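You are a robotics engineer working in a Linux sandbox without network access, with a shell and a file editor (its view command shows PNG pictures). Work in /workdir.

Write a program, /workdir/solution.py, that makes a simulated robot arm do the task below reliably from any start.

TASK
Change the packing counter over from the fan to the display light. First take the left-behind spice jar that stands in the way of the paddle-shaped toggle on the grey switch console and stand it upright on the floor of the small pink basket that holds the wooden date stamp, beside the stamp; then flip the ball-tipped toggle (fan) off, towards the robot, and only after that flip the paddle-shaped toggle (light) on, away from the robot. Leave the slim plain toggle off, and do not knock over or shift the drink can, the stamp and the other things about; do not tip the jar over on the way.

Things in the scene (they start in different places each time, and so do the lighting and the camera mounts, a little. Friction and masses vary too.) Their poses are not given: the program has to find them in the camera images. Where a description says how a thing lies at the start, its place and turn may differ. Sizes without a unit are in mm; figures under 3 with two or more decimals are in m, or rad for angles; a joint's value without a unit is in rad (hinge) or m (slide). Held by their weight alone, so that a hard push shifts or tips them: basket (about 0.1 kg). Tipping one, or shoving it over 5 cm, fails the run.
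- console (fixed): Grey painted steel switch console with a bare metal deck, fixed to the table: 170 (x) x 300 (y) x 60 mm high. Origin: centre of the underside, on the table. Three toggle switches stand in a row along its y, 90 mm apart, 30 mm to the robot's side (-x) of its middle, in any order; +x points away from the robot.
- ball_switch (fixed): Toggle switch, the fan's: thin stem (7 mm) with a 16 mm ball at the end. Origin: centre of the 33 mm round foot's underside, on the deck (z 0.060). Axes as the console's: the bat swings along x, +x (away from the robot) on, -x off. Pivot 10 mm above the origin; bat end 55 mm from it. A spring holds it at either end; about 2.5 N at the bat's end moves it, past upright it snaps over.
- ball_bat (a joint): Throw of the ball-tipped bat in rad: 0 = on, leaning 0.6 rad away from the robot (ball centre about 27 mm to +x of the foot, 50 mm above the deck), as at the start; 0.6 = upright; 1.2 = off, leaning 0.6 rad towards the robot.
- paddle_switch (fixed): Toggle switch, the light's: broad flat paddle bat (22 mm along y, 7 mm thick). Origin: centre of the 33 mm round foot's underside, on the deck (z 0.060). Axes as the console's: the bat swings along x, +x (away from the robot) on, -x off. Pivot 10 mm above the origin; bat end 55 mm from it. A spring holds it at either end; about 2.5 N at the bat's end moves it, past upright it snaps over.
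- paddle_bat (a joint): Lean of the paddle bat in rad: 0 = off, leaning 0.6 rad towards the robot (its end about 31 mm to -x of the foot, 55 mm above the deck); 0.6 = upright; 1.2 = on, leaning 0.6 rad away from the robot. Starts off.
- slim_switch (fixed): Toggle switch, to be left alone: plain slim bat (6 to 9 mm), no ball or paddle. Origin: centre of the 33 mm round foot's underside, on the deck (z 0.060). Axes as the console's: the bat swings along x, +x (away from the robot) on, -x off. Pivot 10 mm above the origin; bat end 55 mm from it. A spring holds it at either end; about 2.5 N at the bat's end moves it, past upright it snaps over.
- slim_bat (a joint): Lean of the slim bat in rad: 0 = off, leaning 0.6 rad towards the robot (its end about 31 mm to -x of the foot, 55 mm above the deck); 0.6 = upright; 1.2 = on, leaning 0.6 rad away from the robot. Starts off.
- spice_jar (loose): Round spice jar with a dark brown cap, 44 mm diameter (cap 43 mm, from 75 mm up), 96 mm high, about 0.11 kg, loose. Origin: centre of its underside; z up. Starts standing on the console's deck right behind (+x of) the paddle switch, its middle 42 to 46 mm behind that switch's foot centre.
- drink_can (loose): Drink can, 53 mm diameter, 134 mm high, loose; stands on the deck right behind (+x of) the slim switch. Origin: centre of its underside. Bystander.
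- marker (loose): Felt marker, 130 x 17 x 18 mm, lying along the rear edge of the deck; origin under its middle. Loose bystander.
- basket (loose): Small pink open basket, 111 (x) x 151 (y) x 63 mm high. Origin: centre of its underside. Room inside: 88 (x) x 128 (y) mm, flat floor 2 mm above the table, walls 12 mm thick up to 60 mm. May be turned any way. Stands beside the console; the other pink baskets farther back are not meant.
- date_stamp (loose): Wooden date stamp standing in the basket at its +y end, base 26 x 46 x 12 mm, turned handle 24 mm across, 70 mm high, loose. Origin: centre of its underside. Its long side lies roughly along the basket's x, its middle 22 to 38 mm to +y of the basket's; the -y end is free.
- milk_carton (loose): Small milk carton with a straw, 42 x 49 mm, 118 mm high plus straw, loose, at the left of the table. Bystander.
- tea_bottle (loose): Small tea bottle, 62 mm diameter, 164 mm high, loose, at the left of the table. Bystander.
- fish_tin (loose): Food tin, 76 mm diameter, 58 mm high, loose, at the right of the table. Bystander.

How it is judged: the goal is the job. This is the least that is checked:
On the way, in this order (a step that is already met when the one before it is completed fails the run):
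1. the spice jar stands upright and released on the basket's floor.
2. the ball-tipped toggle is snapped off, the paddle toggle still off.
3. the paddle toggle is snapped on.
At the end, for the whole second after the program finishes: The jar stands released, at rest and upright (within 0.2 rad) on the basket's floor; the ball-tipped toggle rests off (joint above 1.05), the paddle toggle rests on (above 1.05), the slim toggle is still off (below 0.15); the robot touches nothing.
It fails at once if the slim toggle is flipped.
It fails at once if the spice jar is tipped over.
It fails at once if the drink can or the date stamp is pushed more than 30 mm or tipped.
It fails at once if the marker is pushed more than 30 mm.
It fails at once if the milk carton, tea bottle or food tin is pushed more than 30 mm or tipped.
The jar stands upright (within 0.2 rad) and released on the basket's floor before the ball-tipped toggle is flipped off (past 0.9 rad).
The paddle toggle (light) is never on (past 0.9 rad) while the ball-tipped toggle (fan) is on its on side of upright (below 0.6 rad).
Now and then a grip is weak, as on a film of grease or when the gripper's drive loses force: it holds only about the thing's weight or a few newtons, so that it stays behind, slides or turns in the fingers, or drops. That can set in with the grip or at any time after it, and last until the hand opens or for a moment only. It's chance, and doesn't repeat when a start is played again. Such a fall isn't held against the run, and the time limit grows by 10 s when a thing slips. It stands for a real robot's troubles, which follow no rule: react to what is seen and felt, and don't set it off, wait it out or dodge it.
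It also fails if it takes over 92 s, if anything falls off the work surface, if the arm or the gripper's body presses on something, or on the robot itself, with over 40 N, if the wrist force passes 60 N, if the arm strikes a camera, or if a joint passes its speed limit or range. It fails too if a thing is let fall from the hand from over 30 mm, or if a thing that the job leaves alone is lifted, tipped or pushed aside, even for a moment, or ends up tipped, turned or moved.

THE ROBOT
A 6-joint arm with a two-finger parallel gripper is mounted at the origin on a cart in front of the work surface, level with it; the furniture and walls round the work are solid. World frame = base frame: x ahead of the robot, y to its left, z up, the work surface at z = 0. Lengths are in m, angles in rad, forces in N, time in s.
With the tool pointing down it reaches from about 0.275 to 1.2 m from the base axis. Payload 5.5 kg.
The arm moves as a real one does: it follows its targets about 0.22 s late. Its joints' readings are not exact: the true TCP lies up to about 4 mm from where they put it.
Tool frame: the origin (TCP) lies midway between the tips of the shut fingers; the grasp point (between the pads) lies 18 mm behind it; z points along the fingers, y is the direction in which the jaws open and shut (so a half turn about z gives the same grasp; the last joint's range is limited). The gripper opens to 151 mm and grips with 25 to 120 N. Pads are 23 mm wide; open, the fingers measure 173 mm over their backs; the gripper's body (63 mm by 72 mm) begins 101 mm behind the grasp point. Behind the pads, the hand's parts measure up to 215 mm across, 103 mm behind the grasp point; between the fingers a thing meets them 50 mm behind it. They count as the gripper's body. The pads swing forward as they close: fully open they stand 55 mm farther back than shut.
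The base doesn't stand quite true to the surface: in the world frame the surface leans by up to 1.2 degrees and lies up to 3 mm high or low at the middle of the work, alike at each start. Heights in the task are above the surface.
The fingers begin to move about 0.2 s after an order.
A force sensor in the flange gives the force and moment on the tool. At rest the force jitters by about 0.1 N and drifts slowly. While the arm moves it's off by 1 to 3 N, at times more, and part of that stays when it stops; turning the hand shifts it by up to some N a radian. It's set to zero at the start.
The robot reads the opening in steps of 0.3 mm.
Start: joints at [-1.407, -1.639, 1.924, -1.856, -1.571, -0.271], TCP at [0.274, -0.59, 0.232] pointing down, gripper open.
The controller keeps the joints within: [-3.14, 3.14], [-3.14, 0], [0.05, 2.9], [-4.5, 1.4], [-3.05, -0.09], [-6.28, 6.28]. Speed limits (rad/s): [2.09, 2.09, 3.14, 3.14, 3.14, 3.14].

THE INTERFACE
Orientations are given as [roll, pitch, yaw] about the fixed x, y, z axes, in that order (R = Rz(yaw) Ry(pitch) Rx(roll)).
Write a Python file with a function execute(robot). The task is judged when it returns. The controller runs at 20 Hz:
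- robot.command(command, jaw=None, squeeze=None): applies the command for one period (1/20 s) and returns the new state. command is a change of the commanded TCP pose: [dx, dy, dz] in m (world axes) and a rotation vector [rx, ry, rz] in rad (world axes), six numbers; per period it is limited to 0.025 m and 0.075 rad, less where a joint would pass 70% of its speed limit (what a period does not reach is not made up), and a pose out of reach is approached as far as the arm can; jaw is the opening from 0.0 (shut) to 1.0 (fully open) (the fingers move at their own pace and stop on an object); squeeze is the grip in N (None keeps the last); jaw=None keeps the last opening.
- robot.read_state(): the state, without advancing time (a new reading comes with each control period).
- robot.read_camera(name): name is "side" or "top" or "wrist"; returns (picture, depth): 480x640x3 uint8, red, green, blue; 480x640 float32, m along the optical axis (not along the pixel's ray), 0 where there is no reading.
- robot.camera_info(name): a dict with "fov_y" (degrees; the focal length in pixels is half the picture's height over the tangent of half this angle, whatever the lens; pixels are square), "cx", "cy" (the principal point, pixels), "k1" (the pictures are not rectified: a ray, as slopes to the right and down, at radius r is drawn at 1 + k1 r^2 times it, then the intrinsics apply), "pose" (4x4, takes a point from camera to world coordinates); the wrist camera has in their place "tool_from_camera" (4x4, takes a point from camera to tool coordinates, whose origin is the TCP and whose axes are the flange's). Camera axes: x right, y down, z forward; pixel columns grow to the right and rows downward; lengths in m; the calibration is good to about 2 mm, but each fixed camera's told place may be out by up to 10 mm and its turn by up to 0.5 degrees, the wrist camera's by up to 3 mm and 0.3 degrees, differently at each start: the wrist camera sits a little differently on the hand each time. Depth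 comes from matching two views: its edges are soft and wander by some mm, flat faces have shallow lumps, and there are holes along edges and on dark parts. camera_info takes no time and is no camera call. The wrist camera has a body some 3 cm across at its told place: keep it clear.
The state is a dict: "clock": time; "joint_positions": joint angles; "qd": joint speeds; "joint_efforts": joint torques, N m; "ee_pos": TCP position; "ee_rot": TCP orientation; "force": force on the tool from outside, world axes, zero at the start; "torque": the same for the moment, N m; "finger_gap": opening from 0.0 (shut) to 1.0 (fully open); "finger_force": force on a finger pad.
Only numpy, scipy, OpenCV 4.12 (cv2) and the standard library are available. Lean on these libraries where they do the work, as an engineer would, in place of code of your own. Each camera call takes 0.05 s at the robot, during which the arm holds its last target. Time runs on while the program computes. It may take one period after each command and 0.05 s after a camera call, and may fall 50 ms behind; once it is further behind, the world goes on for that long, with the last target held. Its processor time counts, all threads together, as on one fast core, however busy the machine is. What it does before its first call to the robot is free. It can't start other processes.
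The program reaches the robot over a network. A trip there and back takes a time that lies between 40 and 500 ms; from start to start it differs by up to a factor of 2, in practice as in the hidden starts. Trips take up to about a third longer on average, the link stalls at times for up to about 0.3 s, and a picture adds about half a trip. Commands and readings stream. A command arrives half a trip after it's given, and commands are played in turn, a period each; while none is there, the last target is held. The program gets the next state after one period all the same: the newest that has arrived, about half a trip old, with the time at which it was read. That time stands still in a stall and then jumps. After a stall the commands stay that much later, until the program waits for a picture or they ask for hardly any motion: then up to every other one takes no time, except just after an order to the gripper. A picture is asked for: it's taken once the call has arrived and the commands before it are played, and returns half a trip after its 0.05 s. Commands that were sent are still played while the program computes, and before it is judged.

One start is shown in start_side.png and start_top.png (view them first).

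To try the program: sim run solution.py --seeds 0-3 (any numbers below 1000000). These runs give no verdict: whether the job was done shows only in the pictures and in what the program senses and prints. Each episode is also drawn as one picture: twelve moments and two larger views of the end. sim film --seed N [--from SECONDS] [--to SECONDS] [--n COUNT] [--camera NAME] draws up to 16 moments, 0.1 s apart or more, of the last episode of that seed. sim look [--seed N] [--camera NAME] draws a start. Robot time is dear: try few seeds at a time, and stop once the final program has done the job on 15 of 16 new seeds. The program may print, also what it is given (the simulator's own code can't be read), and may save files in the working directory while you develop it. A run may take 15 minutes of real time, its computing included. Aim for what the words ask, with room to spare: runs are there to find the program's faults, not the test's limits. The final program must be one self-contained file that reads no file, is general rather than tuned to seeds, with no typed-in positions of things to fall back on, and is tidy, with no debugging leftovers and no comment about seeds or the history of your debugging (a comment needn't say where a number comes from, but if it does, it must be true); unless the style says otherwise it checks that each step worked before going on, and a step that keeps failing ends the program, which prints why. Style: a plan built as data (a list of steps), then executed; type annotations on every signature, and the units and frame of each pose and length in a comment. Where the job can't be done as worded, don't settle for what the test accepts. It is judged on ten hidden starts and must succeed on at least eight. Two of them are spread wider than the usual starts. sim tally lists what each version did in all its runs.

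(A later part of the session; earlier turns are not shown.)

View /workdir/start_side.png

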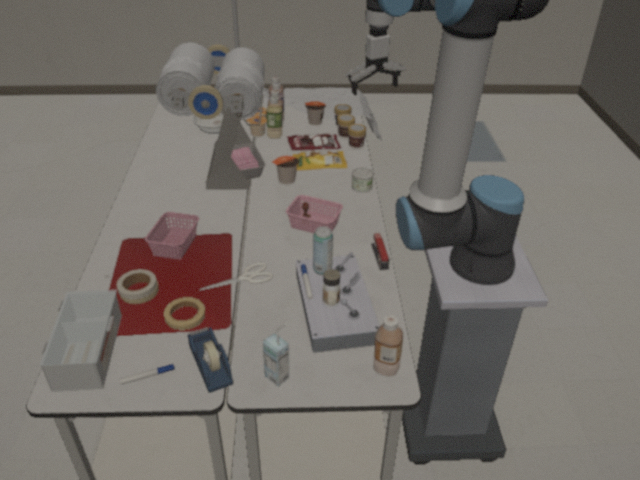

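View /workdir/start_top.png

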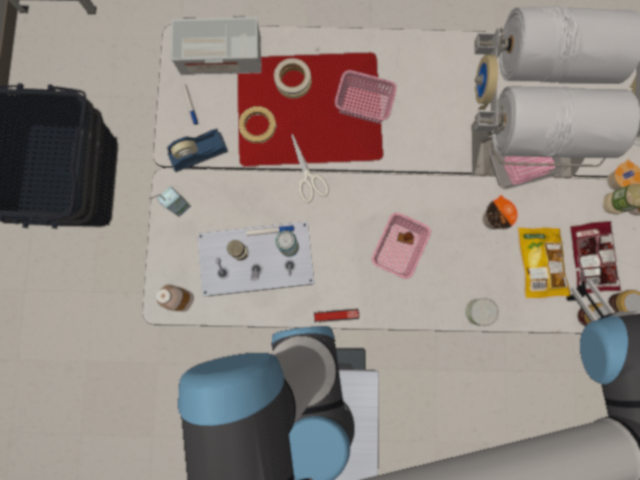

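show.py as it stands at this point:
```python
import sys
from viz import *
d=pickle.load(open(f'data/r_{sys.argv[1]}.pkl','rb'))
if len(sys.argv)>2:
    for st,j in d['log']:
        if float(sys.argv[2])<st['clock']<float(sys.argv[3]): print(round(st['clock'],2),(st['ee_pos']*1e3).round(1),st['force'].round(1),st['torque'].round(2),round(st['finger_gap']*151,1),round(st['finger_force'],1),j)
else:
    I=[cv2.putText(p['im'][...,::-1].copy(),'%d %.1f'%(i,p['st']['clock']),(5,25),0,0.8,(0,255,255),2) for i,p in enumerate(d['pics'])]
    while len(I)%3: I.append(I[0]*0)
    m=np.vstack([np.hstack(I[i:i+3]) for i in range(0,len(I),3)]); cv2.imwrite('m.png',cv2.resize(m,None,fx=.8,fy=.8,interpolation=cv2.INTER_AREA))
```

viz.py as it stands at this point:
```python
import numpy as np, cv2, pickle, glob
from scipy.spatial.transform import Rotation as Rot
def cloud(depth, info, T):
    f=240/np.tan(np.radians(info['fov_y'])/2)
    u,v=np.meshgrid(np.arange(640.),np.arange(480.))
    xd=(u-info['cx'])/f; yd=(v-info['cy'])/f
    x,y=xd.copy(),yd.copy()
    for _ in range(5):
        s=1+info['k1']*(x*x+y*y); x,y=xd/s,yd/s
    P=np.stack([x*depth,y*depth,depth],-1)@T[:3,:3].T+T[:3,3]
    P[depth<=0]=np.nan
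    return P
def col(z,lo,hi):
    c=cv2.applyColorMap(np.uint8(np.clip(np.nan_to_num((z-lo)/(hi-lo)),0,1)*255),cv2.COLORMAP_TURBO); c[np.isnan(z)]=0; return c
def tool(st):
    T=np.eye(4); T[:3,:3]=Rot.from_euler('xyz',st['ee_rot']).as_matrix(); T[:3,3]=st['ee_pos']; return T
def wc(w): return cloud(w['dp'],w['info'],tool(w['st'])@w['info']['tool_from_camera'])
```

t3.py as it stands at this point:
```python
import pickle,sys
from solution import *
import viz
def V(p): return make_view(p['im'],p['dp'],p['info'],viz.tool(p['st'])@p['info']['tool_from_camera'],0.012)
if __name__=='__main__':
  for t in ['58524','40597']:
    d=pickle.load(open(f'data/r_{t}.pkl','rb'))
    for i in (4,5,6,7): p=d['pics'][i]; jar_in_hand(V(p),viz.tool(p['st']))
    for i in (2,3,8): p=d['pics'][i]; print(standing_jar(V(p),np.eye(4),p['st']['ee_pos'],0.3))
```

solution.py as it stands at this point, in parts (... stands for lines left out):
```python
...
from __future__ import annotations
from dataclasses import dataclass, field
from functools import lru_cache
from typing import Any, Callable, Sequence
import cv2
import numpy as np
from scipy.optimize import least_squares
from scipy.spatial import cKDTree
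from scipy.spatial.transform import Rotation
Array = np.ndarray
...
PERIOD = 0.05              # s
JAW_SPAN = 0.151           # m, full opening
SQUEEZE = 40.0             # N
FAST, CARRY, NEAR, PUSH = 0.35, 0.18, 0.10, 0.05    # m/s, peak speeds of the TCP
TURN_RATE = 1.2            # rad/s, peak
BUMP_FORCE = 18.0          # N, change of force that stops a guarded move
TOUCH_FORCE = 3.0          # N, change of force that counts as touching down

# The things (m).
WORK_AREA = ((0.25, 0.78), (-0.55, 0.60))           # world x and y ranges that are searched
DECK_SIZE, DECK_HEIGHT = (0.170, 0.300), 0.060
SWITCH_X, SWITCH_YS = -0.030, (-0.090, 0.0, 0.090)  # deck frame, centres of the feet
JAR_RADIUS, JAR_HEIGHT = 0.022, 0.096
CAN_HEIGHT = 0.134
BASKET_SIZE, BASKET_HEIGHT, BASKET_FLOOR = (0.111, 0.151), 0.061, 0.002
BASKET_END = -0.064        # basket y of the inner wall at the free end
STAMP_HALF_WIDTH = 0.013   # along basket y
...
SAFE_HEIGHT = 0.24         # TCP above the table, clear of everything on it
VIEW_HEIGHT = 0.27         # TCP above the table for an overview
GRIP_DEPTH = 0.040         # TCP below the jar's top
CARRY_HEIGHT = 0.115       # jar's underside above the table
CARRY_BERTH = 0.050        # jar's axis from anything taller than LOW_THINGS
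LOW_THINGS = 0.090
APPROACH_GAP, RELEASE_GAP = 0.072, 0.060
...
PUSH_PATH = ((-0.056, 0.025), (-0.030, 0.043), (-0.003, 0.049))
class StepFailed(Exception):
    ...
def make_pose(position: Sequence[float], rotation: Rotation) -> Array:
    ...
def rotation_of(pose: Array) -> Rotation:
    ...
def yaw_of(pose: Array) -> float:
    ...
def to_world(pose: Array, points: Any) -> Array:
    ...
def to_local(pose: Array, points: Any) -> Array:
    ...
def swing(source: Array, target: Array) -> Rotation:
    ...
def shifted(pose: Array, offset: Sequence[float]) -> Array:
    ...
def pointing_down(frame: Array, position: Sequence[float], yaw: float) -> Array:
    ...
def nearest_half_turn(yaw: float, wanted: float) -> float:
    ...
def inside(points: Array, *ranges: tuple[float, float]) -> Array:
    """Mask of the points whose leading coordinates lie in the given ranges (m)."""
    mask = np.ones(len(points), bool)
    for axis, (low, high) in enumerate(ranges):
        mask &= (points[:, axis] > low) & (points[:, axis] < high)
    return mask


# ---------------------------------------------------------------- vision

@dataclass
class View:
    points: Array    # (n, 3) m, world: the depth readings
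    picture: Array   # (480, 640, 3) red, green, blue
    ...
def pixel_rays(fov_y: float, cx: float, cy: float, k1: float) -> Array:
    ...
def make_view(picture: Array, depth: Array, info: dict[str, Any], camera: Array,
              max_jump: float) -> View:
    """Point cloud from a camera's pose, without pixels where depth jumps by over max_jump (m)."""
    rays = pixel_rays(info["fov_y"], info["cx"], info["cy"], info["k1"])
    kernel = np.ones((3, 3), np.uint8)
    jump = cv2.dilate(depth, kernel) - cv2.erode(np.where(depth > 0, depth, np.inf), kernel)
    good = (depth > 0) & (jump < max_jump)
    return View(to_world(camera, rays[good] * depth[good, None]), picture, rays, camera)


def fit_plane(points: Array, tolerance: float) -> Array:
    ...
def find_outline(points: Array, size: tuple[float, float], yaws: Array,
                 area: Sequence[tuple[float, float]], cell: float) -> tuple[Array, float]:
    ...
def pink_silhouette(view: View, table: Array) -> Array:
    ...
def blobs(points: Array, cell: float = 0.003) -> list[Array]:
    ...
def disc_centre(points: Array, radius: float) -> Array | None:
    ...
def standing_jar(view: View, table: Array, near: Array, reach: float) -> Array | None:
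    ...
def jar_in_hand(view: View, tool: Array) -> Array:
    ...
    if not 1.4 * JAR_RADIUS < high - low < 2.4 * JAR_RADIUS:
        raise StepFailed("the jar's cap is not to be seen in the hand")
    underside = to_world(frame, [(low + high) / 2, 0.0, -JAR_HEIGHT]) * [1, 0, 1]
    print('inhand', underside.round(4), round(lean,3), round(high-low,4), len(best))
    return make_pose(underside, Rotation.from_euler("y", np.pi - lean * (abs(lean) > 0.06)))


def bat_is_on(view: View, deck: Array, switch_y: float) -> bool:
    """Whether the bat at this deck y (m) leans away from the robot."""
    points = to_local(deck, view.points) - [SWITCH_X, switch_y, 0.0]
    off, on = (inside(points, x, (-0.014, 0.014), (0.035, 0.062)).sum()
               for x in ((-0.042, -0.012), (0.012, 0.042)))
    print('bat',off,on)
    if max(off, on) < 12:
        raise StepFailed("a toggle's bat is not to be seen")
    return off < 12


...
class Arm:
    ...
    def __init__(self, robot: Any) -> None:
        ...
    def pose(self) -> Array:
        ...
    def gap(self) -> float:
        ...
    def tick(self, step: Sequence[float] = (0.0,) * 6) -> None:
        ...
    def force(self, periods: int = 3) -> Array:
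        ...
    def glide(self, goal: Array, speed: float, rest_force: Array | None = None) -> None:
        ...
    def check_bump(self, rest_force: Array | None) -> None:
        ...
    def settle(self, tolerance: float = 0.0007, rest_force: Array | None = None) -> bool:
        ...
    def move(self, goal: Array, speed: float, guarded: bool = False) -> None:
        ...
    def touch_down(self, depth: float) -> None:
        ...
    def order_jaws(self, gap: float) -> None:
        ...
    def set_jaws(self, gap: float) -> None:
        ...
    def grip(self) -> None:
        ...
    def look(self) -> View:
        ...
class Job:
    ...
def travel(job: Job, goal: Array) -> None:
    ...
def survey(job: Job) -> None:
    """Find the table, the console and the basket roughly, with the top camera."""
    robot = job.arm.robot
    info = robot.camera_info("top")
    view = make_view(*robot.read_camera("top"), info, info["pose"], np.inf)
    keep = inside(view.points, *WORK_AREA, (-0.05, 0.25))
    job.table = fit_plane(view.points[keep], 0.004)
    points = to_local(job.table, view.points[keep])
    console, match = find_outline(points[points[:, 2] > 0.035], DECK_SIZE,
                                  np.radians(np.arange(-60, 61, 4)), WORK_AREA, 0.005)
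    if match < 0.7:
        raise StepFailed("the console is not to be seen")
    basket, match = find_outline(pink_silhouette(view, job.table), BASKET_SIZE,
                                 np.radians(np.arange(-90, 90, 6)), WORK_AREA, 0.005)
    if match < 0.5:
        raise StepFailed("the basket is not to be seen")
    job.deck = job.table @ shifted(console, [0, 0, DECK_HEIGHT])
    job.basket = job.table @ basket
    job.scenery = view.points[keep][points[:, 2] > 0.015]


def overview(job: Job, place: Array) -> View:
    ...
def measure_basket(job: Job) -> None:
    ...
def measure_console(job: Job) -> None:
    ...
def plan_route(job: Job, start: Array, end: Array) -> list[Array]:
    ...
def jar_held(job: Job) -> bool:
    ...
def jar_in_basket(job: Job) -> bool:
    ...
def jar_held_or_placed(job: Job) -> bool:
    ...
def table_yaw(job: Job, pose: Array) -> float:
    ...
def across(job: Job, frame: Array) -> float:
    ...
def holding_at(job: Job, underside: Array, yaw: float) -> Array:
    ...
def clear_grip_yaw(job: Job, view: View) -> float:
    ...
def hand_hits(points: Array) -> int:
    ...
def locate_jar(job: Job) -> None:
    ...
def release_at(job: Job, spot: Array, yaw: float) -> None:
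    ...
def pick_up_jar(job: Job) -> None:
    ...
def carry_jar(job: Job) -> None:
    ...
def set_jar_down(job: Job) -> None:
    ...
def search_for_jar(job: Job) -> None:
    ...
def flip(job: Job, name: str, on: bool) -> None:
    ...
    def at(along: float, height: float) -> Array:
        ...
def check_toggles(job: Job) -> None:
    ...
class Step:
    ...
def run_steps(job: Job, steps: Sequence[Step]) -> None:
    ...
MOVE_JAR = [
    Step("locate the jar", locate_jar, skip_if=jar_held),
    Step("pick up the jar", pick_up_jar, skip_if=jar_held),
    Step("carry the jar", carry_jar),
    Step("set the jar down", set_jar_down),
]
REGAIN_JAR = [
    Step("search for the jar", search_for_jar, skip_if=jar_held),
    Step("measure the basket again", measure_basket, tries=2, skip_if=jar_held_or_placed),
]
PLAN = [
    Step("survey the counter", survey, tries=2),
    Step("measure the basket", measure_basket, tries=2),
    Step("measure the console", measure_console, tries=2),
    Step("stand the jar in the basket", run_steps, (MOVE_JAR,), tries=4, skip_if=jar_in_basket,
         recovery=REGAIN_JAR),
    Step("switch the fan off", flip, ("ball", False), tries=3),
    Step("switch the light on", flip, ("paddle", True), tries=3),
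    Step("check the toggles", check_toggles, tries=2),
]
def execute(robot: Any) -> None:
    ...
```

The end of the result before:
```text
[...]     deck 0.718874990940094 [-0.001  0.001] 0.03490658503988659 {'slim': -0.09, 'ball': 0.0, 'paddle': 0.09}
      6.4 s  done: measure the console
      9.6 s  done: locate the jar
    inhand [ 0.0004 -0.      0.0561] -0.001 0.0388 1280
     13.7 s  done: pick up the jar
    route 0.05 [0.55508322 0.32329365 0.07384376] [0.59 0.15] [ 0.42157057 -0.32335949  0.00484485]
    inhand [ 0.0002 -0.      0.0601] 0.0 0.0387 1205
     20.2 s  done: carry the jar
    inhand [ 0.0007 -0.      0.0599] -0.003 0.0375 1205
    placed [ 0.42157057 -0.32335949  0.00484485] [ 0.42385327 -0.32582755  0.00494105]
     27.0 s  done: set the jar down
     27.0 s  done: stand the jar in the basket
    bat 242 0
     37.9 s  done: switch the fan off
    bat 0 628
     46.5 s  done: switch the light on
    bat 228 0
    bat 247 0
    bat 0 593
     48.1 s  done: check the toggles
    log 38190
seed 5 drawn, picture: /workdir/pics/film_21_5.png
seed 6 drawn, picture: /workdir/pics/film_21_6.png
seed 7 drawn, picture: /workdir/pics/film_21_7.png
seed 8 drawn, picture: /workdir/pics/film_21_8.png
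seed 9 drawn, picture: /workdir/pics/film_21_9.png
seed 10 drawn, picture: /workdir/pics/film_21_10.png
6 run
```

```bash
cd /workdir; python3 show.py 18210 11.5 22.5 | awk 'NR%4==0' | cut -c1-90; echo; python3 - <<'E'
import pickle
d=pickle.load(open('data/r_38190.pkl','rb'))
for st,j in d['log']:
    if 12.5<st['clock']<21 and abs(st['finger_force']-41)>3: print(st['clock'],st['ee_pos'],st['finger_force'],st['finger_gap']*151)
E
cat > drop.txt <<'E'

_cmd=_Log.command
def _drop(s,c,jaw=None,squeeze=None):
    if not hasattr(s,'n'): s.n=0; s.at=int(50+abs(s.r.camera_info('top')['pose'][0,3])*1e6%50)
    if s.log and (s.n>0 or s.log[-1][0]['finger_force']>30): s.n+=1
    if s.n==s.at+15: jaw=0.36; print('DROP',s.log[-1][0]['clock'],s.log[-1][0]['ee_pos'])
    if s.n==s.at+21: jaw=0.0
    return _cmd(s,c,jaw,squeeze)
_Log.command=_drop
E
cat solution.py wrap.txt drop.txt > devdrop.py; sim run devdrop.py --seeds 4-6 | grep -v -e '^    bat' -e inhand
```

```text
11.67 [506.8  66.2 130.2] [-0.6  3.2 -0.5] [-0.01 -0.03  0.04] 71.9 0.0 None
11.87 [506.6  65.9 119.2] [-1.9  2.6 -0.2] [ 0.01 -0.04  0.05] 71.9 0.0 None
12.07 [506.6  65.8 116.1] [-1.9  2.4  0.1] [-0.02 -0.04  0.08] 71.9 0.0 None
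12.26 [506.6  65.7 115.6] [-1.6  2.5  0.8] [-0.01 -0.03  0.06] 71.9 0.0 None
12.47 [506.6  65.7 115.5] [-1.7  2.7  0.6] [-0.01 -0.05  0.06] 65.6 0.0 None
12.66 [506.9  65.7 115.8] [-1.5  2.8  2.9] [-0.07 -0.22  0.05] 41.6 41.6 None
12.87 [506.9  65.7 115.7] [-1.2  2.6  3.4] [-0.06 -0.2   0.05] 41.6 41.5 None
13.06 [506.6  65.7 115.5] [-1.4  3.3  0.3] [-0.02 -0.02  0.06] 42.8 7.2 None
13.27 [506.5  65.8 116.6] [-1.   3.1 -1.7] [ 0.01 -0.06  0.05] 42.5 6.4 None
13.47 [506.6  65.7 124.3] [-2.3  2.9 -0.8] [-0.01  0.    0.06] 42.5 5.4 None
13.66 [506.6  65.7 129.1] [-2.1  3.8 -0.7] [-0.01 -0.05  0.06] 42.5 7.1 None
14.18 [506.5  65.7 130.4] [-1.5  3.6 -1.5] [-0.02 -0.06  0.07] 42.5 7.1 None
14.39 [506.6  65.8 130.7] [-1.3  3.  -1.9] [-0.03  0.02  0.04] 42.5 7.1 None
14.58 [506.8  65.8 131.7] [-1.4  3.6 -1.7] [-0.02 -0.    0.06] 42.5 7.1 None
14.75 [506.8  65.9 131.9] [-1.3  3.1 -1.8] [-0.02  0.01  0.03] 42.5 7.1 None
14.99 [506.8  65.9 132. ] [-1.8  3.5 -1. ] [-0.02  0.04  0.04] 42.5 7.1 None
15.19 [506.9  65.8 131.5] [-1.9  3.1  0.4] [-0.01  0.07  0.05] 42.5 7.3 None
15.38 [506.9  65.8 131.2] [-1.7  3.3  0.5] [0.03 0.08 0.06] 42.5 7.4 None
15.58 [506.9  65.8 130.9] [-2.   3.3  0.7] [0.   0.07 0.05] 42.5 7.5 None
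15.79 [506.9  65.8 130.3] [-1.8  2.7  0.7] [-0.01  0.06  0.06] 42.5 7.6 None
15.99 [506.9  65.8 130.1] [-1.6  3.1  0.5] [-0.    0.09  0.05] 42.5 7.6 None
16.19 [506.9  65.8 129.5] [-1.6  2.5  0. ] [0.   0.05 0.05] 42.5 7.3 None
16.38 [506.9  65.8 129.2] [-2.   2.5  0.7] [0.01 0.06 0.06] 42.5 7.1 None
16.59 [506.9  65.8 128.8] [-1.9  3.   1.3] [-0.    0.09  0.04] 42.5 7.1 None
16.79 [506.9  65.8 128.3] [-2.2  2.8  1. ] [0.01 0.07 0.05] 42.5 7.1 None
16.98 [506.9  65.8 128.1] [-2.1  2.9  1. ] [0.03 0.09 0.06] 42.5 7.1 None
17.19 [506.9  65.8 127.5] [-2.2  3.4  1.2] [0.01 0.05 0.07] 42.5 7.1 None
17.38 [506.9  65.8 127.2] [-1.9  3.2  0.7] [0.   0.06 0.07] 42.5 7.1 None
17.59 [506.9  65.8 126.8] [-2.2  3.1  0.8] [0.   0.07 0.06] 42.5 7.1 None
17.79 [506.9  65.8 126.3] [-2.3  3.3  0.7] [0.01 0.06 0.07] 42.5 7.1 None
17.98 [506.9  65.8 126.1] [-2.   2.9  0.8] [0.02 0.08 0.05] 42.5 7.1 None
18.19 [506.9  65.8 126.1] [-2.1  3.  -0.5] [-0.01 -0.03  0.06] 45.0 0.0 None
18.39 [506.9  65.8 126.1] [-1.8  2.9 -0.2] [ 0.01 -0.02  0.05] 60.0 0.0 None
18.59 [506.9  65.9 126.1] [-1.6  2.7 -0.3] [-0.   -0.04  0.05] 60.0 0.0 None
18.78 [506.7  65.9 128.8] [-1.4  2.8 -1.3] [-0.02 -0.02  0.05] 60.0 0.0 None
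18.99 [506.8  65.9 146.1] [-2.1  2.7 -0.4] [-0.02 -0.05  0.06] 60.0 0.0 None
19.18 [507.2  65.8 173.9] [-2.5  3.  -0.7] [-0.02 -0.03  0.06] 60.0 0.0 None
19.38 [507.4  65.7 203.7] [0.4 3.3 1.1] [-0.01 -0.03  0.05] 60.0 0.0 None
19.59 [507.2  65.8 221. ] [-1.9  3.9 -0.2] [-0.01 -0.02  0.06] 60.0 0.0 None
19.78 [507.   65.8 225.1] [-2.   2.9 -0.4] [-0.01 -0.04  0.06] 60.0 0.0 None
19.99 [506.9  65.8 225.9] [-2.4  3.4 -0.7] [-0.01 -0.03  0.08] 60.0 0.0 None
20.19 [506.9  65.8 226.1] [-2.1  2.7 -0.8] [-0.02 -0.02  0.07] 60.0 0.0 None
20.38 [506.8  65.9 230.7] [-2.1  1.6 -0.1] [-0.02 -0.02  0.03] 76.9 0.0 None
20.58 [507.   65.8 237.9] [-1.6  3.3 -0.2] [-0.01  0.01  0.05] 109.0 0.0 None
20.79 [506.9  65.8 241.6] [-1.6  2.1 -1.4] [-0.02 -0.04  0.03] 140.3 0.0 None
20.99 [507.1  65.8 247.4] [-1.9  0.5 -0.3] [-0.02 -0.02  0.02] 150.9 0.0 None
21.18 [507.2  65.8 254.2] [-1.1 -0.3 -1. ] [-0.04 -0.03  0.01] 150.9 0.0 None
21.38 [507.4  65.7 261.6] [-0.  -0.1 -1.4] [-0.03 -0.04 -0.01] 150.9 0.0 None
21.59 [507.6  65.7 267.4] [-0.1  0.  -1.2] [-0.03 -0.04 -0.  ] 150.9 0.0 None
21.78 [507.7  65.7 269.3] [ 1.9 -0.7 -0. ] [-0.03 -0.05 -0.04] 150.9 0.0 None
21.98 [507.6  65.7 269.8] [ 1.2 -1.1 -0.4] [-0.01 -0.03 -0.02] 150.9 0.0 None

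14.8833 [0.55368785 0.32556239 0.16450994] 10.394593878581873 42.80068965517241
14.9417 [0.55368673 0.32552898 0.1658022 ] 6.939151706439333 42.80068965517241
14.9917 [0.55367441 0.32542108 0.16650284] 45.3710738399327 41.23862068965517
15.0333 [0.55370578 0.32520581 0.16690543] 45.37254391402047 41.23862068965517
15.0917 [0.55386674 0.32446913 0.16727401] 45.37325651283652 41.23862068965517
15.1333 [0.55413032 0.32343167 0.16744703] 45.37415104737332 41.23862068965517
15.1833 [0.55458426 0.32137287 0.167557  ] 45.374173608050945 41.23862068965517
15.2333 [0.55532293 0.31826693 0.16760663] 45.374210164396274 41.23862068965517
15.2833 [0.55635509 0.31404063 0.16762299] 45.374549412244534 41.23862068965517
15.3333 [0.55766571 0.30872365 0.16760713] 45.37462981463224 41.23862068965517
15.3917 [0.55948074 0.30133898 0.16755113] 45.37458742712687 41.23862068965517
15.4333 [0.5609238 0.2954665 0.1675016] 45.374743171130106 41.23862068965517
15.4917 [0.56308288 0.28665285 0.16742057] 45.375066833379336 41.23862068965517
15.5417 [0.56501794 0.27871992 0.16734247] 45.375209393805335 41.23862068965517
15.575 [0.56632953 0.27329871 0.16728536] 45.37531070682479 41.23862068965517
15.6333 [0.56866522 0.26363848 0.16718384] 45.37566032529371 41.23862068965517
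15.6833 [0.57068999 0.25523846 0.16709579] 45.37641324407548 41.23862068965517
15.7417 [0.57305911 0.24535528 0.16698454] 45.376515159201645 41.23862068965517
15.7833 [0.57475716 0.23826233 0.16690609] 45.376672641471 41.23862068965517
15.8417 [0.57714171 0.22829368 0.16679976] 45.376767989644364 41.23862068965517
15.8833 [0.5788434  0.22116362 0.1667173 ] 45.37701781591038 41.23862068965517
15.9417 [0.58122747 0.21117884 0.1666088 ] 45.37768204961816 41.23862068965517
15.9917 [0.58325173 0.20267412 0.16651334] 45.37751607853593 41.23862068965517
16.0417 [0.5852257  0.1943551  0.16641753] 45.37752716728973 41.23862068965517
16.0833 [0.58679671 0.1877119  0.16634533] 45.37828210878506 41.23862068965517
16.1417 [0.58879764 0.17914909 0.16624773] 45.378738988796876 41.23862068965517
16.1833 [0.59004176 0.17375397 0.16618398] 45.378537384467855 41.23862068965517
16.2333 [0.59129677 0.16824853 0.16612055] 45.378953670464455 41.23862068965517
16.2917 [0.59241792 0.16325487 0.16606167] 45.37938076182184 41.23862068965517
16.3333 [0.59300407 0.1605932  0.16603001] 45.379300134824796 41.23862068965517
16.3833 [0.59351282 0.1582443  0.16600748] 45.37998339302463 41.23862068965517
16.4333 [0.5938383  0.15658243 0.16598528] 45.37957994805239 41.23862068965517
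16.4833 [0.59399594 0.15528173 0.16597427] 45.380029261952046 41.23862068965517
16.5333 [0.59396286 0.15398844 0.16596629] 45.38007383527809 41.23862068965517
16.5917 [0.59361585 0.15200025 0.1659599 ] 45.3805576265424 41.23862068965517
16.6333 [0.59311107 0.14998374 0.16595239] 45.38032378388186 41.23862068965517
16.675 [0.5923703  0.14731031 0.16594681] 45.38026773515474 41.23862068965517
16.7417 [0.59066442 0.14148476 0.16593177] 45.38065473660227 41.23862068965517
16.7833 [0.58928753 0.13690314 0.16592473] 45.380384880454926 41.23862068965517
16.8417 [0.58700348 0.12944953 0.1659061 ] 45.380433440362985 41.23862068965517
16.8833 [0.58521983 0.12354054 0.16590227] 45.37973744627821 41.23862068965517
16.925 [0.58330966 0.11728257 0.16589416] 45.37977293044534 41.23862068965517
16.9917 [0.58006596 0.10675935 0.16587954] 45.37933331693818 41.23862068965517
17.0417 [0.5775273  0.09860168 0.16585466] 45.37917848284995 41.23862068965517
17.0833 [0.57537258 0.09169069 0.16583646] 45.3790176076285 41.23862068965517
17.125 [0.5731859  0.08471369 0.16581003] 45.37863433157675 41.23862068965517
17.1917 [0.56965591 0.07346335 0.16577257] 45.37819851956354 41.23862068965517
17.2417 [0.56698568 0.06497376 0.16574097] 45.377717091583335 41.23862068965517
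17.2833 [0.56475281 0.0578853  0.16571465] 45.37758499442806 41.23862068965517
17.3417 [0.56161457 0.04793955 0.16567629] 45.37752573229112 41.23862068965517
17.3917 [0.55891885 0.03940622 0.16563976] 45.377486607785706 41.23862068965517
17.4333 [0.55667382 0.03229206 0.16561184] 45.378024388616616 41.23862068965517
17.4833 [0.55397537 0.02375023 0.16557703] 45.37842565666877 41.23862068965517
17.5333 [0.55127477 0.01520429 0.16554076] 45.379265417692835 41.23862068965517
17.5833 [0.54857086 0.00666037 0.16550103] 45.379436417880804 41.23862068965517
17.6333 [ 0.5458705  -0.00188701  0.165467  ] 45.38012649015813 41.23862068965517
17.6833 [ 0.5431673  -0.01043403  0.16543259] 45.38056570260139 41.23862068965517
17.7333 [ 0.54046702 -0.01898228  0.16539685] 45.38103170908445 41.23862068965517
17.7917 [ 0.53731315 -0.02895138  0.16535305] 45.38228720492285 41.23862068965517
17.8417 [ 0.53460822 -0.03750064  0.16531678] 45.382035699708894 41.23862068965517
17.8833 [ 0.53235846 -0.04462322  0.16528845] 45.383178299617796 41.23862068965517
17.9333 [ 0.52965431 -0.05316833  0.16525142] 45.384050272683446 41.23862068965517
17.9833 [ 0.52695355 -0.06171583  0.16521625] 45.385260689163324 41.23862068965517
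18.0417 [ 0.52379958 -0.07168453  0.16517674] 45.38544308127469 41.23862068965517
18.0917 [ 0.52109649 -0.08023188  0.16514071] 45.38576222685437 41.23862068965517
18.1333 [ 0.51885356 -0.08735942  0.16511601] 45.38671831384413 41.23862068965517
18.1833 [ 0.51616851 -0.09590868  0.16508719] 45.3869011393285 41.23862068965517
18.2333 [ 0.51344597 -0.10444653  0.16504561] 45.387565140003275 41.23862068965517
18.2833 [ 0.51073774 -0.11298811  0.16500629] 45.38833403355321 41.23862068965517
18.3333 [ 0.50803605 -0.12153616  0.16497563] 45.3884142651887 41.23862068965517
18.3833 [ 0.50533352 -0.1300827   0.16494207] 45.389225190950555 41.23862068965517
18.4333 [ 0.50262966 -0.13862688  0.16490856] 45.38976749294194 41.23862068965517
18.4833 [ 0.49992814 -0.14717363  0.1648772 ] 45.390724802556605 41.23862068965517
18.5417 [ 0.49677386 -0.15714411  0.16483764] 45.39071928356394 41.23862068965517
18.5833 [ 0.49452305 -0.16426407  0.16481093] 45.39119207030013 41.23862068965517
18.6333 [ 0.49181831 -0.17281328  0.16478249] 45.39182467258572 41.23862068965517
18.6833 [ 0.48911711 -0.18135924  0.16475079] 45.39247449999927 41.23862068965517
18.7333 [ 0.48641327 -0.18990593  0.16471999] 45.392780792105086 41.23862068965517
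18.7833 [ 0.48371134 -0.19844978  0.16468676] 45.39325208319734 41.23862068965517
18.8333 [ 0.48100556 -0.2069979   0.16465806] 45.39352497579655 41.23862068965517
18.8917 [ 0.47785214 -0.21697067  0.16462457] 45.39428433313694 41.23862068965517
18.9417 [ 0.47514866 -0.22551918  0.16459423] 45.39490447399716 41.23862068965517
18.9917 [ 0.47244026 -0.23406502  0.16456208] 45.39499338073803 41.23862068965517
19.0417 [ 0.46973888 -0.24261514  0.16453731] 45.39554720853107 41.23862068965517
19.0917 [ 0.46703092 -0.25116311  0.16450476] 45.395725956325904 41.23862068965517
19.1333 [ 0.46477544 -0.25828387  0.16445227] 45.39626647345291 41.23862068965517
19.175 [ 0.46252104 -0.26540231  0.16440965] 45.39688628556299 41.23862068965517
19.2417 [ 0.45894076 -0.27672617  0.16440817] 45.39871053509822 41.23862068965517
19.2833 [ 0.45673965 -0.28365002  0.16439335] 45.39963502236184 41.23862068965517
19.3417 [ 0.45378468 -0.29290126  0.16436504] 45.401241681597405 41.23862068965517
19.3833 [ 0.45182486 -0.29899157  0.1643396 ] 45.40259558538344 41.23862068965517
19.4333 [ 0.44970955 -0.30550609  0.16436031] 45.40315880110328 41.23862068965517
19.4833 [ 0.44790948 -0.31097406  0.1643278 ] 45.40511197392642 41.23862068965517
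19.5333 [ 0.44646046 -0.31530315  0.16427764] 45.405722842753136 41.23862068965517
19.5917 [ 0.44521107 -0.31899342  0.1642413 ] 45.406381603967205 41.23862068965517
19.6417 [ 0.44446357 -0.321173    0.16422342] 45.40683094919763 41.23862068965517
19.6833 [ 0.44402281 -0.32244626  0.16421073] 45.40717368977653 41.23862068965517
19.7417 [ 0.44360896 -0.32364691  0.16420615] 45.40778217055606 41.23862068965517
19.7833 [ 0.44341181 -0.32420693  0.1642021 ] 45.40844137644325 41.23862068965517
19.8417 [ 0.44323069 -0.32472499  0.16419983] 45.40880754778527 41.23862068965517
19.8833 [ 0.44314914 -0.32496234  0.16420095] 45.40885820200492 41.23862068965517
19.9417 [ 0.44307399 -0.32518197  0.16420294] 45.40871659034503 41.23862068965517
20.2583 [ 0.44296873 -0.32547867  0.16420256] 45.410120524287514 41.23862068965517
20.3083 [ 0.44296679 -0.32548954  0.16420544] 45.409476566236975 41.23862068965517
20.35 [ 0.4429681  -0.3254938   0.16420818] 45.40998716186489 41.23862068965517
20.4083 [ 0.44296486 -0.32549678  0.16420408] 45.409959998348704 41.23862068965517
20.4583 [ 0.44296408 -0.32549888  0.16419873] 45.40990544934084 41.23862068965517
20.5083 [ 0.44296855 -0.32550566  0.16417137] 45.409764047294345 41.23862068965517
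20.5583 [ 0.44297429 -0.32551246  0.16405703] 45.40934397948479 41.23862068965517
20.6083 [ 0.44298295 -0.32553062  0.16375233] 45.409364864339565 41.23862068965517
20.6667 [ 0.4429939  -0.32556145  0.16296433] 45.40961941258787 41.23862068965517
20.7167 [ 0.44299675 -0.32558018  0.1617544 ] 45.40975023447688 41.23862068965517
20.7583 [ 0.4429895  -0.32559258  0.16028422] 45.40961092784363 41.23862068965517
20.8167 [ 0.44296315 -0.32560052  0.15747886] 45.410243357533005 41.23862068965517
20.8583 [ 0.44293406 -0.32559372  0.15496126] 45.41058364370261 41.23862068965517
20.9167 [ 0.44287249 -0.32557846  0.15083037] 45.41114878188935 41.23862068965517
20.9583 [ 0.44281869 -0.32555258  0.14753579] 45.41133371810503 41.23862068965517
seed 4: ran (28.42 s, 1.65 s of it while the program computed)
  peaks (forces smoothed over 0.04 s; joint_speed as a share of its limit): {'wrist_N': 5.01, 'joint_speed': 0.4}
  printed:
      0.0 s  done: survey the counter
    basket 0.787118136882782 [ 0.007 -0.017] 0.06981317007977318 -0.03780335248251908 [ 0.         -0.01959832  0.002     ]
      3.2 s  done: measure the basket
    deck 0.7134016156196594 [ 0.005 -0.005] -0.017453292519943295 {'slim': -0.09, 'ball': 0.0, 'paddle': 0.09}
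      6.2 s  done: measure the console
      9.9 s  done: locate the jar
     14.2 s  done: pick up the jar
    route 0.049999999999999996 [0.48668855 0.34416641 0.07504783] [0.57 0.21] [ 0.4413603  -0.18155953  0.00332461]
    DROP 18.625 [ 0.48449184 -0.06137609  0.16392792]
    Trying again to stand the jar in the basket: could not carry the jar: the jar has slipped out of the fingers
    search [ 0.44193235 -0.17650006  0.2007088 ] None
    search [ 0.45913049 -0.18983852  0.00138218] None
    search [0.4675 0.2625 0.06  ] None
    Stopped: could not search for the jar: the jar is not standing anywhere in sight
    log 04769
seed 5: ran (30.52 s, 1.62 s of it while the program computed)
  peaks (forces smoothed over 0.04 s; joint_speed as a share of its limit): {'wrist_N': 5.94, 'joint_speed': 0.42}
  printed:
      0.0 s  done: survey the counter
    basket 0.7953519821166992 [ 0.005 -0.007] -0.06981317007977318 -0.028140908811160506 [ 0.         -0.02442955  0.002     ]
      4.6 s  done: measure the basket
    deck 0.7285330295562744 [0.009 0.003] -0.05235987755982989 {'paddle': -0.09, 'slim': 0.0, 'ball': 0.09}
      7.6 s  done: measure the console
     11.0 s  done: locate the jar
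     15.3 s  done: pick up the jar
    route 0.05 [ 0.45471786 -0.35815635  0.07420323] [ 0.57 -0.33] [4.65985531e-01 1.94807176e-01 3.43229170e-05]
    DROP 19.1583 [ 0.54992614 -0.14487517  0.16808152]
    Trying again to stand the jar in the basket: could not carry the jar: the jar has slipped out of the fingers
    search [0.50207059 0.01400545 0.20131442] None
    search [ 0.47312079  0.17144119 -0.00194599] None
    search [ 0.4425 -0.2575  0.06  ] None
    Stopped: could not search for the jar: the jar is not standing anywhere in sight
    log 08539
seed 6: ran (27.54 s, 1.28 s of it while the program computed)
  peaks (forces smoothed over 0.04 s; joint_speed as a share of its limit): {'wrist_N': 5.55, 'joint_speed': 0.37}
  printed:
      0.0 s  done: survey the counter
    basket 0.8031987547874451 [-0.005  0.005] -0.03490658503988659 0.03148839516167265 [ 0.        -0.0227558  0.002    ]
      3.5 s  done: measure the basket
    deck 0.7070413827896118 [ 0.009 -0.001] -0.03490658503988659 {'paddle': -0.09, 'ball': 0.0, 'slim': 0.09}
      6.2 s  done: measure the console
      9.7 s  done: locate the jar
     13.9 s  done: pick up the jar
    route 0.05 [0.49905881 0.05638404 0.07414394] [ 0.51318051 -0.06496652] [ 0.5273022  -0.18631708  0.00295127]
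    DROP 16.3333 [ 0.51673364 -0.06174786  0.17221806]
    Trying again to stand the jar in the basket: could not carry the jar: the jar has slipped out of the fingers
    search [ 0.52024186 -0.12663205  0.20153411] None
    search [ 0.54701756 -0.17493667  0.00104934] None
    search [0.4625 0.1425 0.06  ] None
    Stopped: could not search for the jar: the jar is not standing anywhere in sight
    log 20614
seed 4 drawn, picture: /workdir/pics/film_24_4.png
seed 5 drawn, picture: /workdir/pics/film_24_5.png
seed 6 drawn, picture: /workdir/pics/film_24_6.png
3 run
```

```bash
cd /workdir; python3 -c "
from viz import *
cv2.imwrite('m.png',cv2.resize(np.vstack([np.hstack([p['im'][...,::-1] for p in pickle.load(open(f'data/r_{t}.pkl','rb'))['pics'][-3:]]) for t in ['04769','08539','20614']]),None,fx=.8,fy=.8))"; mkdir -p keep; cp data/r_{04769,08539,20614}.pkl keep/
```

View /workdir/m.png

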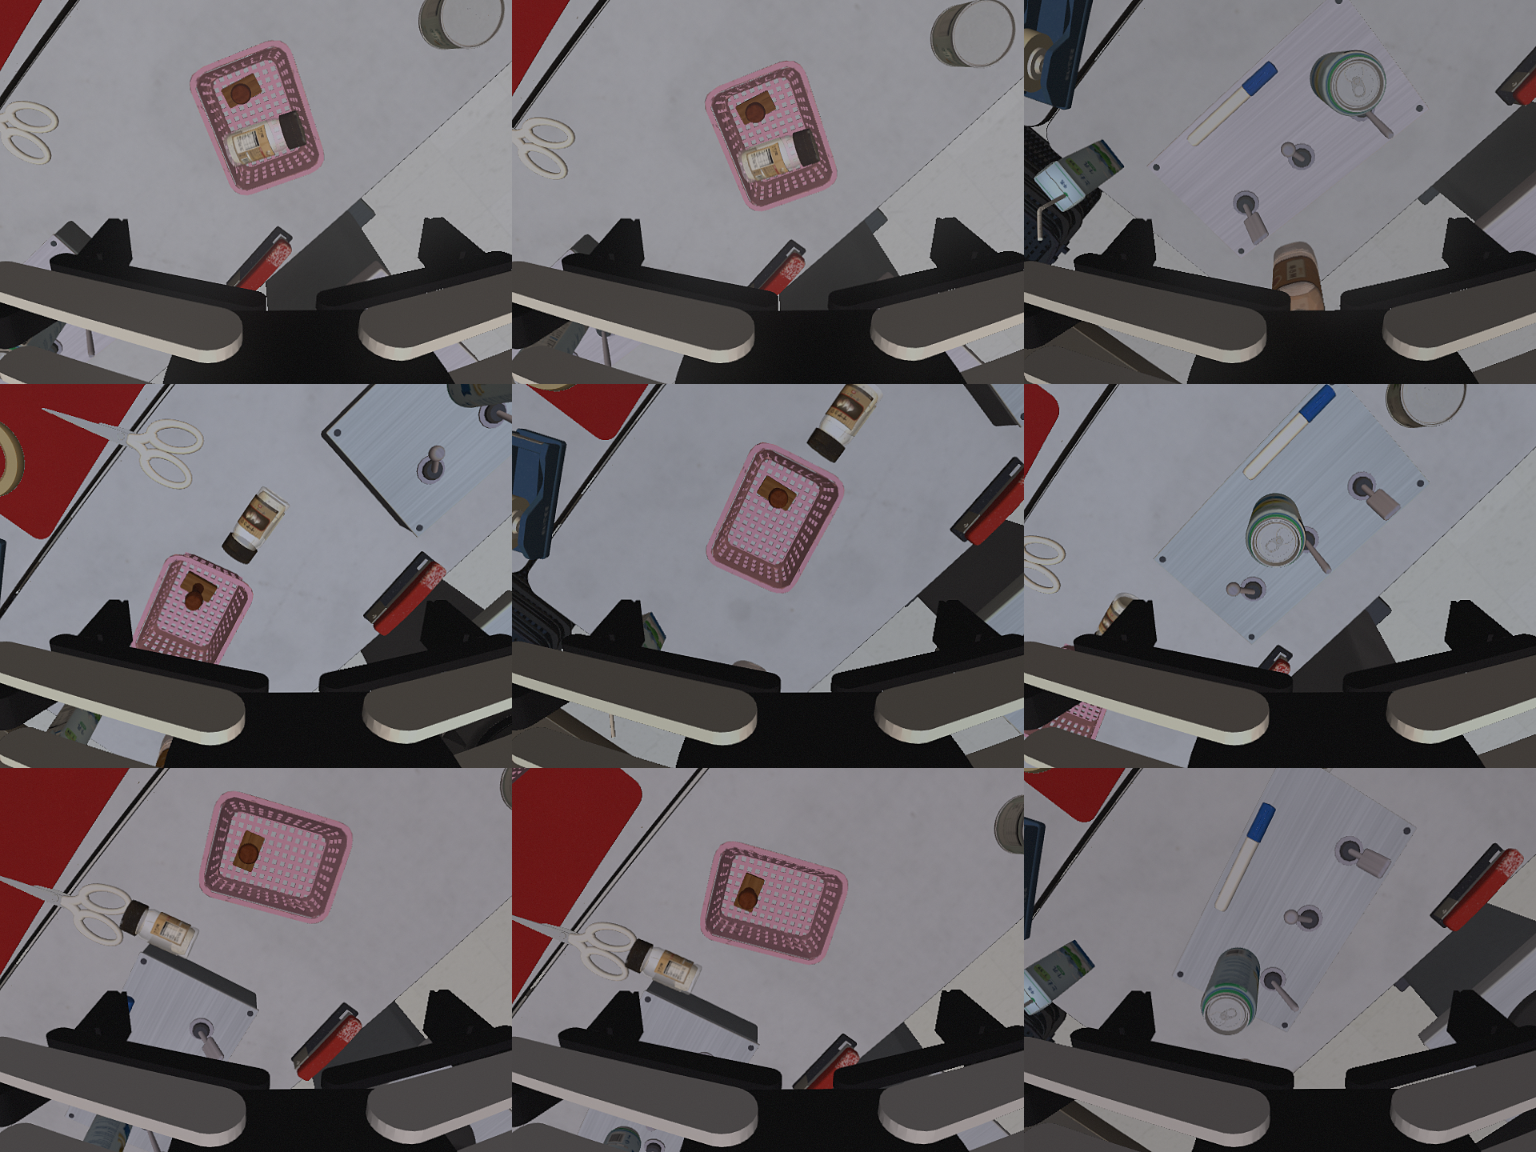

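```bash
cd /workdir; cp solution.py v1.py; python3 - <<'E'
s=open('solution.py').read()
def rep(a,b):
    global s
    assert s.count(a)==1,(a,s.count(a)); s=s.replace(a,b)
rep('''    picture: Array   #''','''    colours: Array   # (n, 3) red, green, blue of those readings
    picture: Array   #''')
rep('''    return View(to_world(camera, rays[good] * depth[good, None]), picture, rays, camera)''',
'''    points = to_world(camera, rays[good] * depth[good, None])
    return View(points, picture[good], picture, rays, camera)''')
rep('''def bat_is_on(''','''def off_jar(points: Array) -> Array:
    """Signed distance (m) from the jar's surface of points (m, jar frame)."""
    beyond = np.c_[np.hypot(points[:, 0], points[:, 1]) - JAR_RADIUS,
                   np.abs(points[:, 2] - JAR_HEIGHT / 2) - JAR_HEIGHT / 2]
    return np.linalg.norm(np.maximum(beyond, 0), axis=1) + np.minimum(beyond.max(axis=1), 0)


def newcomers(points: Array, scenery: Array, cell: float = 0.004) -> Array:
    """Mask of the points that stand out above the scenery (all m, table frame)."""
    def cells(of: Array) -> tuple[Array, ...]:
        return tuple(np.clip((of[:, :2] + [0.0, 0.8]) / cell, 0, 399).astype(int).T)

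    heights = np.zeros((400, 400), np.float32)
    np.maximum.at(heights, cells(scenery), scenery[:, 2].astype(np.float32))
    return points[:, 2] > cv2.dilate(heights, np.ones((3, 3)))[cells(points)] + 0.014


def fallen_jar(view: View, table: Array, scenery: Array) -> Array | None:
    """Pose (table frame) of the lying or leaning jar: origin in its underside, z to the cap."""
    points = to_local(table, view.points)
    keep = inside(points, *WORK_AREA, (0.008, DECK_HEIGHT + JAR_HEIGHT + 0.01))
    points, brightness = points[keep], view.colours[keep].mean(axis=1)
    new = points[newcomers(points, to_local(table, scenery))]

    def jar_pose(values: Array) -> Array:
        """From the jar's middle (m), its heading and its lean from upright (rad)."""
        rotation = Rotation.from_euler("ZY", values[3:])
        return make_pose(values[:3] - rotation.apply([0, 0, JAR_HEIGHT / 2]), rotation)

    for blob in sorted(blobs(new), key=len, reverse=True)[:3]:
        blob = blob[::max(1, len(blob) // 400)]
        middle = blob.mean(axis=0)
        axis = np.linalg.svd(blob - middle, full_matrices=False)[2][0]
        start = np.r_[middle - [0, 0, 0.015], np.arctan2(axis[1], axis[0]), np.arccos(axis[2])]
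        fit = least_squares(lambda values: off_jar(to_local(jar_pose(values), blob)), start,
                            loss="soft_l1", f_scale=0.002, x_scale=[1, 1, 1, 30, 30], max_nfev=30)
        jar = jar_pose(fit.x)
        local = to_local(jar, points)
        on_jar = np.abs(off_jar(local)) < 0.003
        print('fallen', fit.x.round(3), np.mean(np.abs(fit.fun) < 0.003), on_jar.sum())
        if np.mean(np.abs(fit.fun) < 0.003) < 0.75 or on_jar.sum() < 800:
            continue
        along = local[on_jar, 2]
        low, high = np.percentile(along, [0.5, 99.5])
        print(low, high)
        if high - low < JAR_HEIGHT - 0.018:
            continue
        jar = jar @ make_pose([0, 0, (low + high - JAR_HEIGHT) / 2], Rotation.identity())
        bottom, top = (np.percentile(brightness[on_jar][end], 30)
                       for end in (along < low + 0.018, along > high - 0.018))
        print(bottom, top)
        if bottom < top:                           # the cap is the dark end
            jar = jar @ make_pose([0, 0, JAR_HEIGHT], Rotation.from_euler("y", np.pi))
        return jar
    return None


def bat_is_on(''')
rep('''    job.scenery = view.points[keep][points[:, 2] > 0.015]''','''    job.scenery = view.points[inside(to_local(job.table, view.points), *SCENERY_SPACE)]''')
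rep('''DECK_SIZE, DECK_HEIGHT =''','''SCENERY_SPACE = ((0.29, 1.2), (-0.7, 0.7), (0.015, 0.6))   # table frame: where obstacles count
DECK_SIZE, DECK_HEIGHT =''')
open('solution.py','w').write(s)
E
cat > t5.py <<'E'
from t3 import *
import solution as S, time
class Rb:
    def __init__(s,p): s.p=p
    def camera_info(s,n): return s.p['info']
    def read_camera(s,n): return s.p['im'],s.p['dp']
class A:
    holding=False
    def order_jaws(s,g): pass
    def look(s): return V(s.q.pop(0))
S.travel=lambda *a,**k:None
def load(f):
    d=pickle.load(open(f,'rb')); a=A(); a.robot=Rb(d['pics'][0]); a.q=d['pics'][1:3]; j=Job(a)
    survey(j); measure_basket(j); measure_console(j); return j,d
if __name__=='__main__':
  o=[]
  for t in ['04769','08539','20614']:
    j,d=load(f'keep/r_{t}.pkl'); r=[]
    for p in d['pics'][-3:]:
        v=V(p); t0=time.time(); J=fallen_jar(v,j.table,j.scenery); print('  ->',time.time()-t0,None if J is None else J[:3,2:].T.round(3))
        im=p['im'][...,::-1].copy()
        if J is not None:
            f=240/np.tan(np.radians(p['info']['fov_y'])/2)
            for z,c in((0,(0,255,0)),(.096,(0,0,255))):
                a=np.linspace(0,6.3,40); q=to_local(v.camera,to_world(j.table@J,np.c_[.022*np.cos(a),.022*np.sin(a),a*0+z]))
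                cv2.polylines(im,[np.int32(q[:,:2]/q[:,2:]*f+[p['info']['cx'],p['info']['cy']])],True,c)
        r.append(im[:320])
    o.append(np.hstack(r))
  cv2.imwrite('m.png',np.vstack(o))
E
python3 t5.py
```

View /workdir/m.png

```text
basket 0.787118136882782 [ 0.007 -0.017] 0.06981317007977318 -0.03780335248251908 [ 0.         -0.01959832  0.002     ]
bat 0 189
deck 0.7134016156196594 [ 0.005 -0.005] -0.017453292519943295 {'slim': -0.09, 'ball': 0.0, 'paddle': 0.09}
fallen [ 0.435 -0.177  0.042  1.14   1.704] 0.9859484777517564 4045
-0.0022734815276658805 0.0968125858549155
45.666666666666664 115.26666666666667
  -> 0.04750776290893555 [[-0.414 -0.901  0.133]
 [ 0.454 -0.134  0.035]]
fallen [ 0.433 -0.183  0.042  1.229  1.682] 0.874384236453202 3784
-0.0024812525760369974 0.09833369645202544
46.666666666666664 117.66666666666667
  -> 0.04147148132324219 [[-0.333 -0.936  0.111]
 [ 0.449 -0.138  0.037]]
fallen [ 0.503  0.36   0.041 -2.374  1.519] 0.46228710462287104 2623
fallen [0.518 0.179 0.038 2.3   1.562] 0.9947643979057592 2634
-5.330768728586464e-05 0.09818171867234225
135.66666666666666 138.66666666666666
  -> 0.09221553802490234 [[ 0.666 -0.746 -0.009]
 [ 0.485  0.216  0.039]]
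basket 0.7953519821166992 [ 0.005 -0.007] -0.06981317007977318 -0.028140908811160506 [ 0.         -0.02442955  0.002     ]
bat 0 175
deck 0.7285330295562744 [0.009 0.003] -0.05235987755982989 {'paddle': -0.09, 'slim': 0.0, 'ball': 0.09}
fallen [0.498 0.024 0.02  1.771 1.58 ] 0.9765258215962441 3337
0.00550505805507503 0.09561919343848717
107.0 29.333333333333332
  -> 0.35753870010375977 [[-0.199  0.98  -0.009]
 [ 0.507 -0.021  0.02 ]]
fallen [0.71  0.367 0.034 2.116 1.368] 0.30673316708229426 1934
fallen [0.497 0.026 0.019 1.768 1.585] 0.9880382775119617 4147
0.006036814164889926 0.09601208487880694
93.33333333333333 28.333333333333332
  -> 0.07619023323059082 [[-0.196  0.981 -0.014]
 [ 0.505 -0.018  0.02 ]]
fallen [ 0.467 -0.37   0.041 -1.089  1.611] 0.43155452436194897 3112
fallen [ 0.501 -0.011  0.026 -1.815  1.301] 0.8360995850622407 427
fallen [ 0.499 -0.288  0.039  3.047  1.614] 0.9565217391304348 1506
0.022793490780251748 0.09779605740892035
  -> 0.1363687515258789 None
basket 0.8031987547874451 [-0.005  0.005] -0.03490658503988659 0.03148839516167265 [ 0.        -0.0227558  0.002    ]
bat 0 185
deck 0.7070413827896118 [ 0.009 -0.001] -0.03490658503988659 {'paddle': -0.09, 'ball': 0.0, 'slim': 0.09}
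fallen [ 0.59  -0.005  0.022 -2.798  1.564] 0.9929742388758782 3487
-0.0019239503614516481 0.0978508431352931
27.0 130.33333333333334
  -> 0.09528827667236328 [[ 0.942  0.337 -0.006]
 [ 0.545 -0.021  0.023]]
fallen [ 0.589 -0.005  0.022 -2.807  1.572] 0.9907834101382489 3175
-0.0016504129080865107 0.09740787203717333
26.333333333333332 124.1
  -> 0.127274751663208 [[ 0.945  0.328  0.002]
 [ 0.544 -0.021  0.022]]
fallen [ 0.515  0.069  0.041 -2.648  1.526] 0.45093457943925236 2814
fallen [ 0.597  0.421  0.07  -0.211 -0.083] 0.9873239436619718 1756
-0.0022475687440595407 0.0984820121424675
34.0 108.96666666666665
  -> 0.2226266860961914 [[ 0.081 -0.017 -0.997]
 [ 0.594  0.422  0.118]]
```

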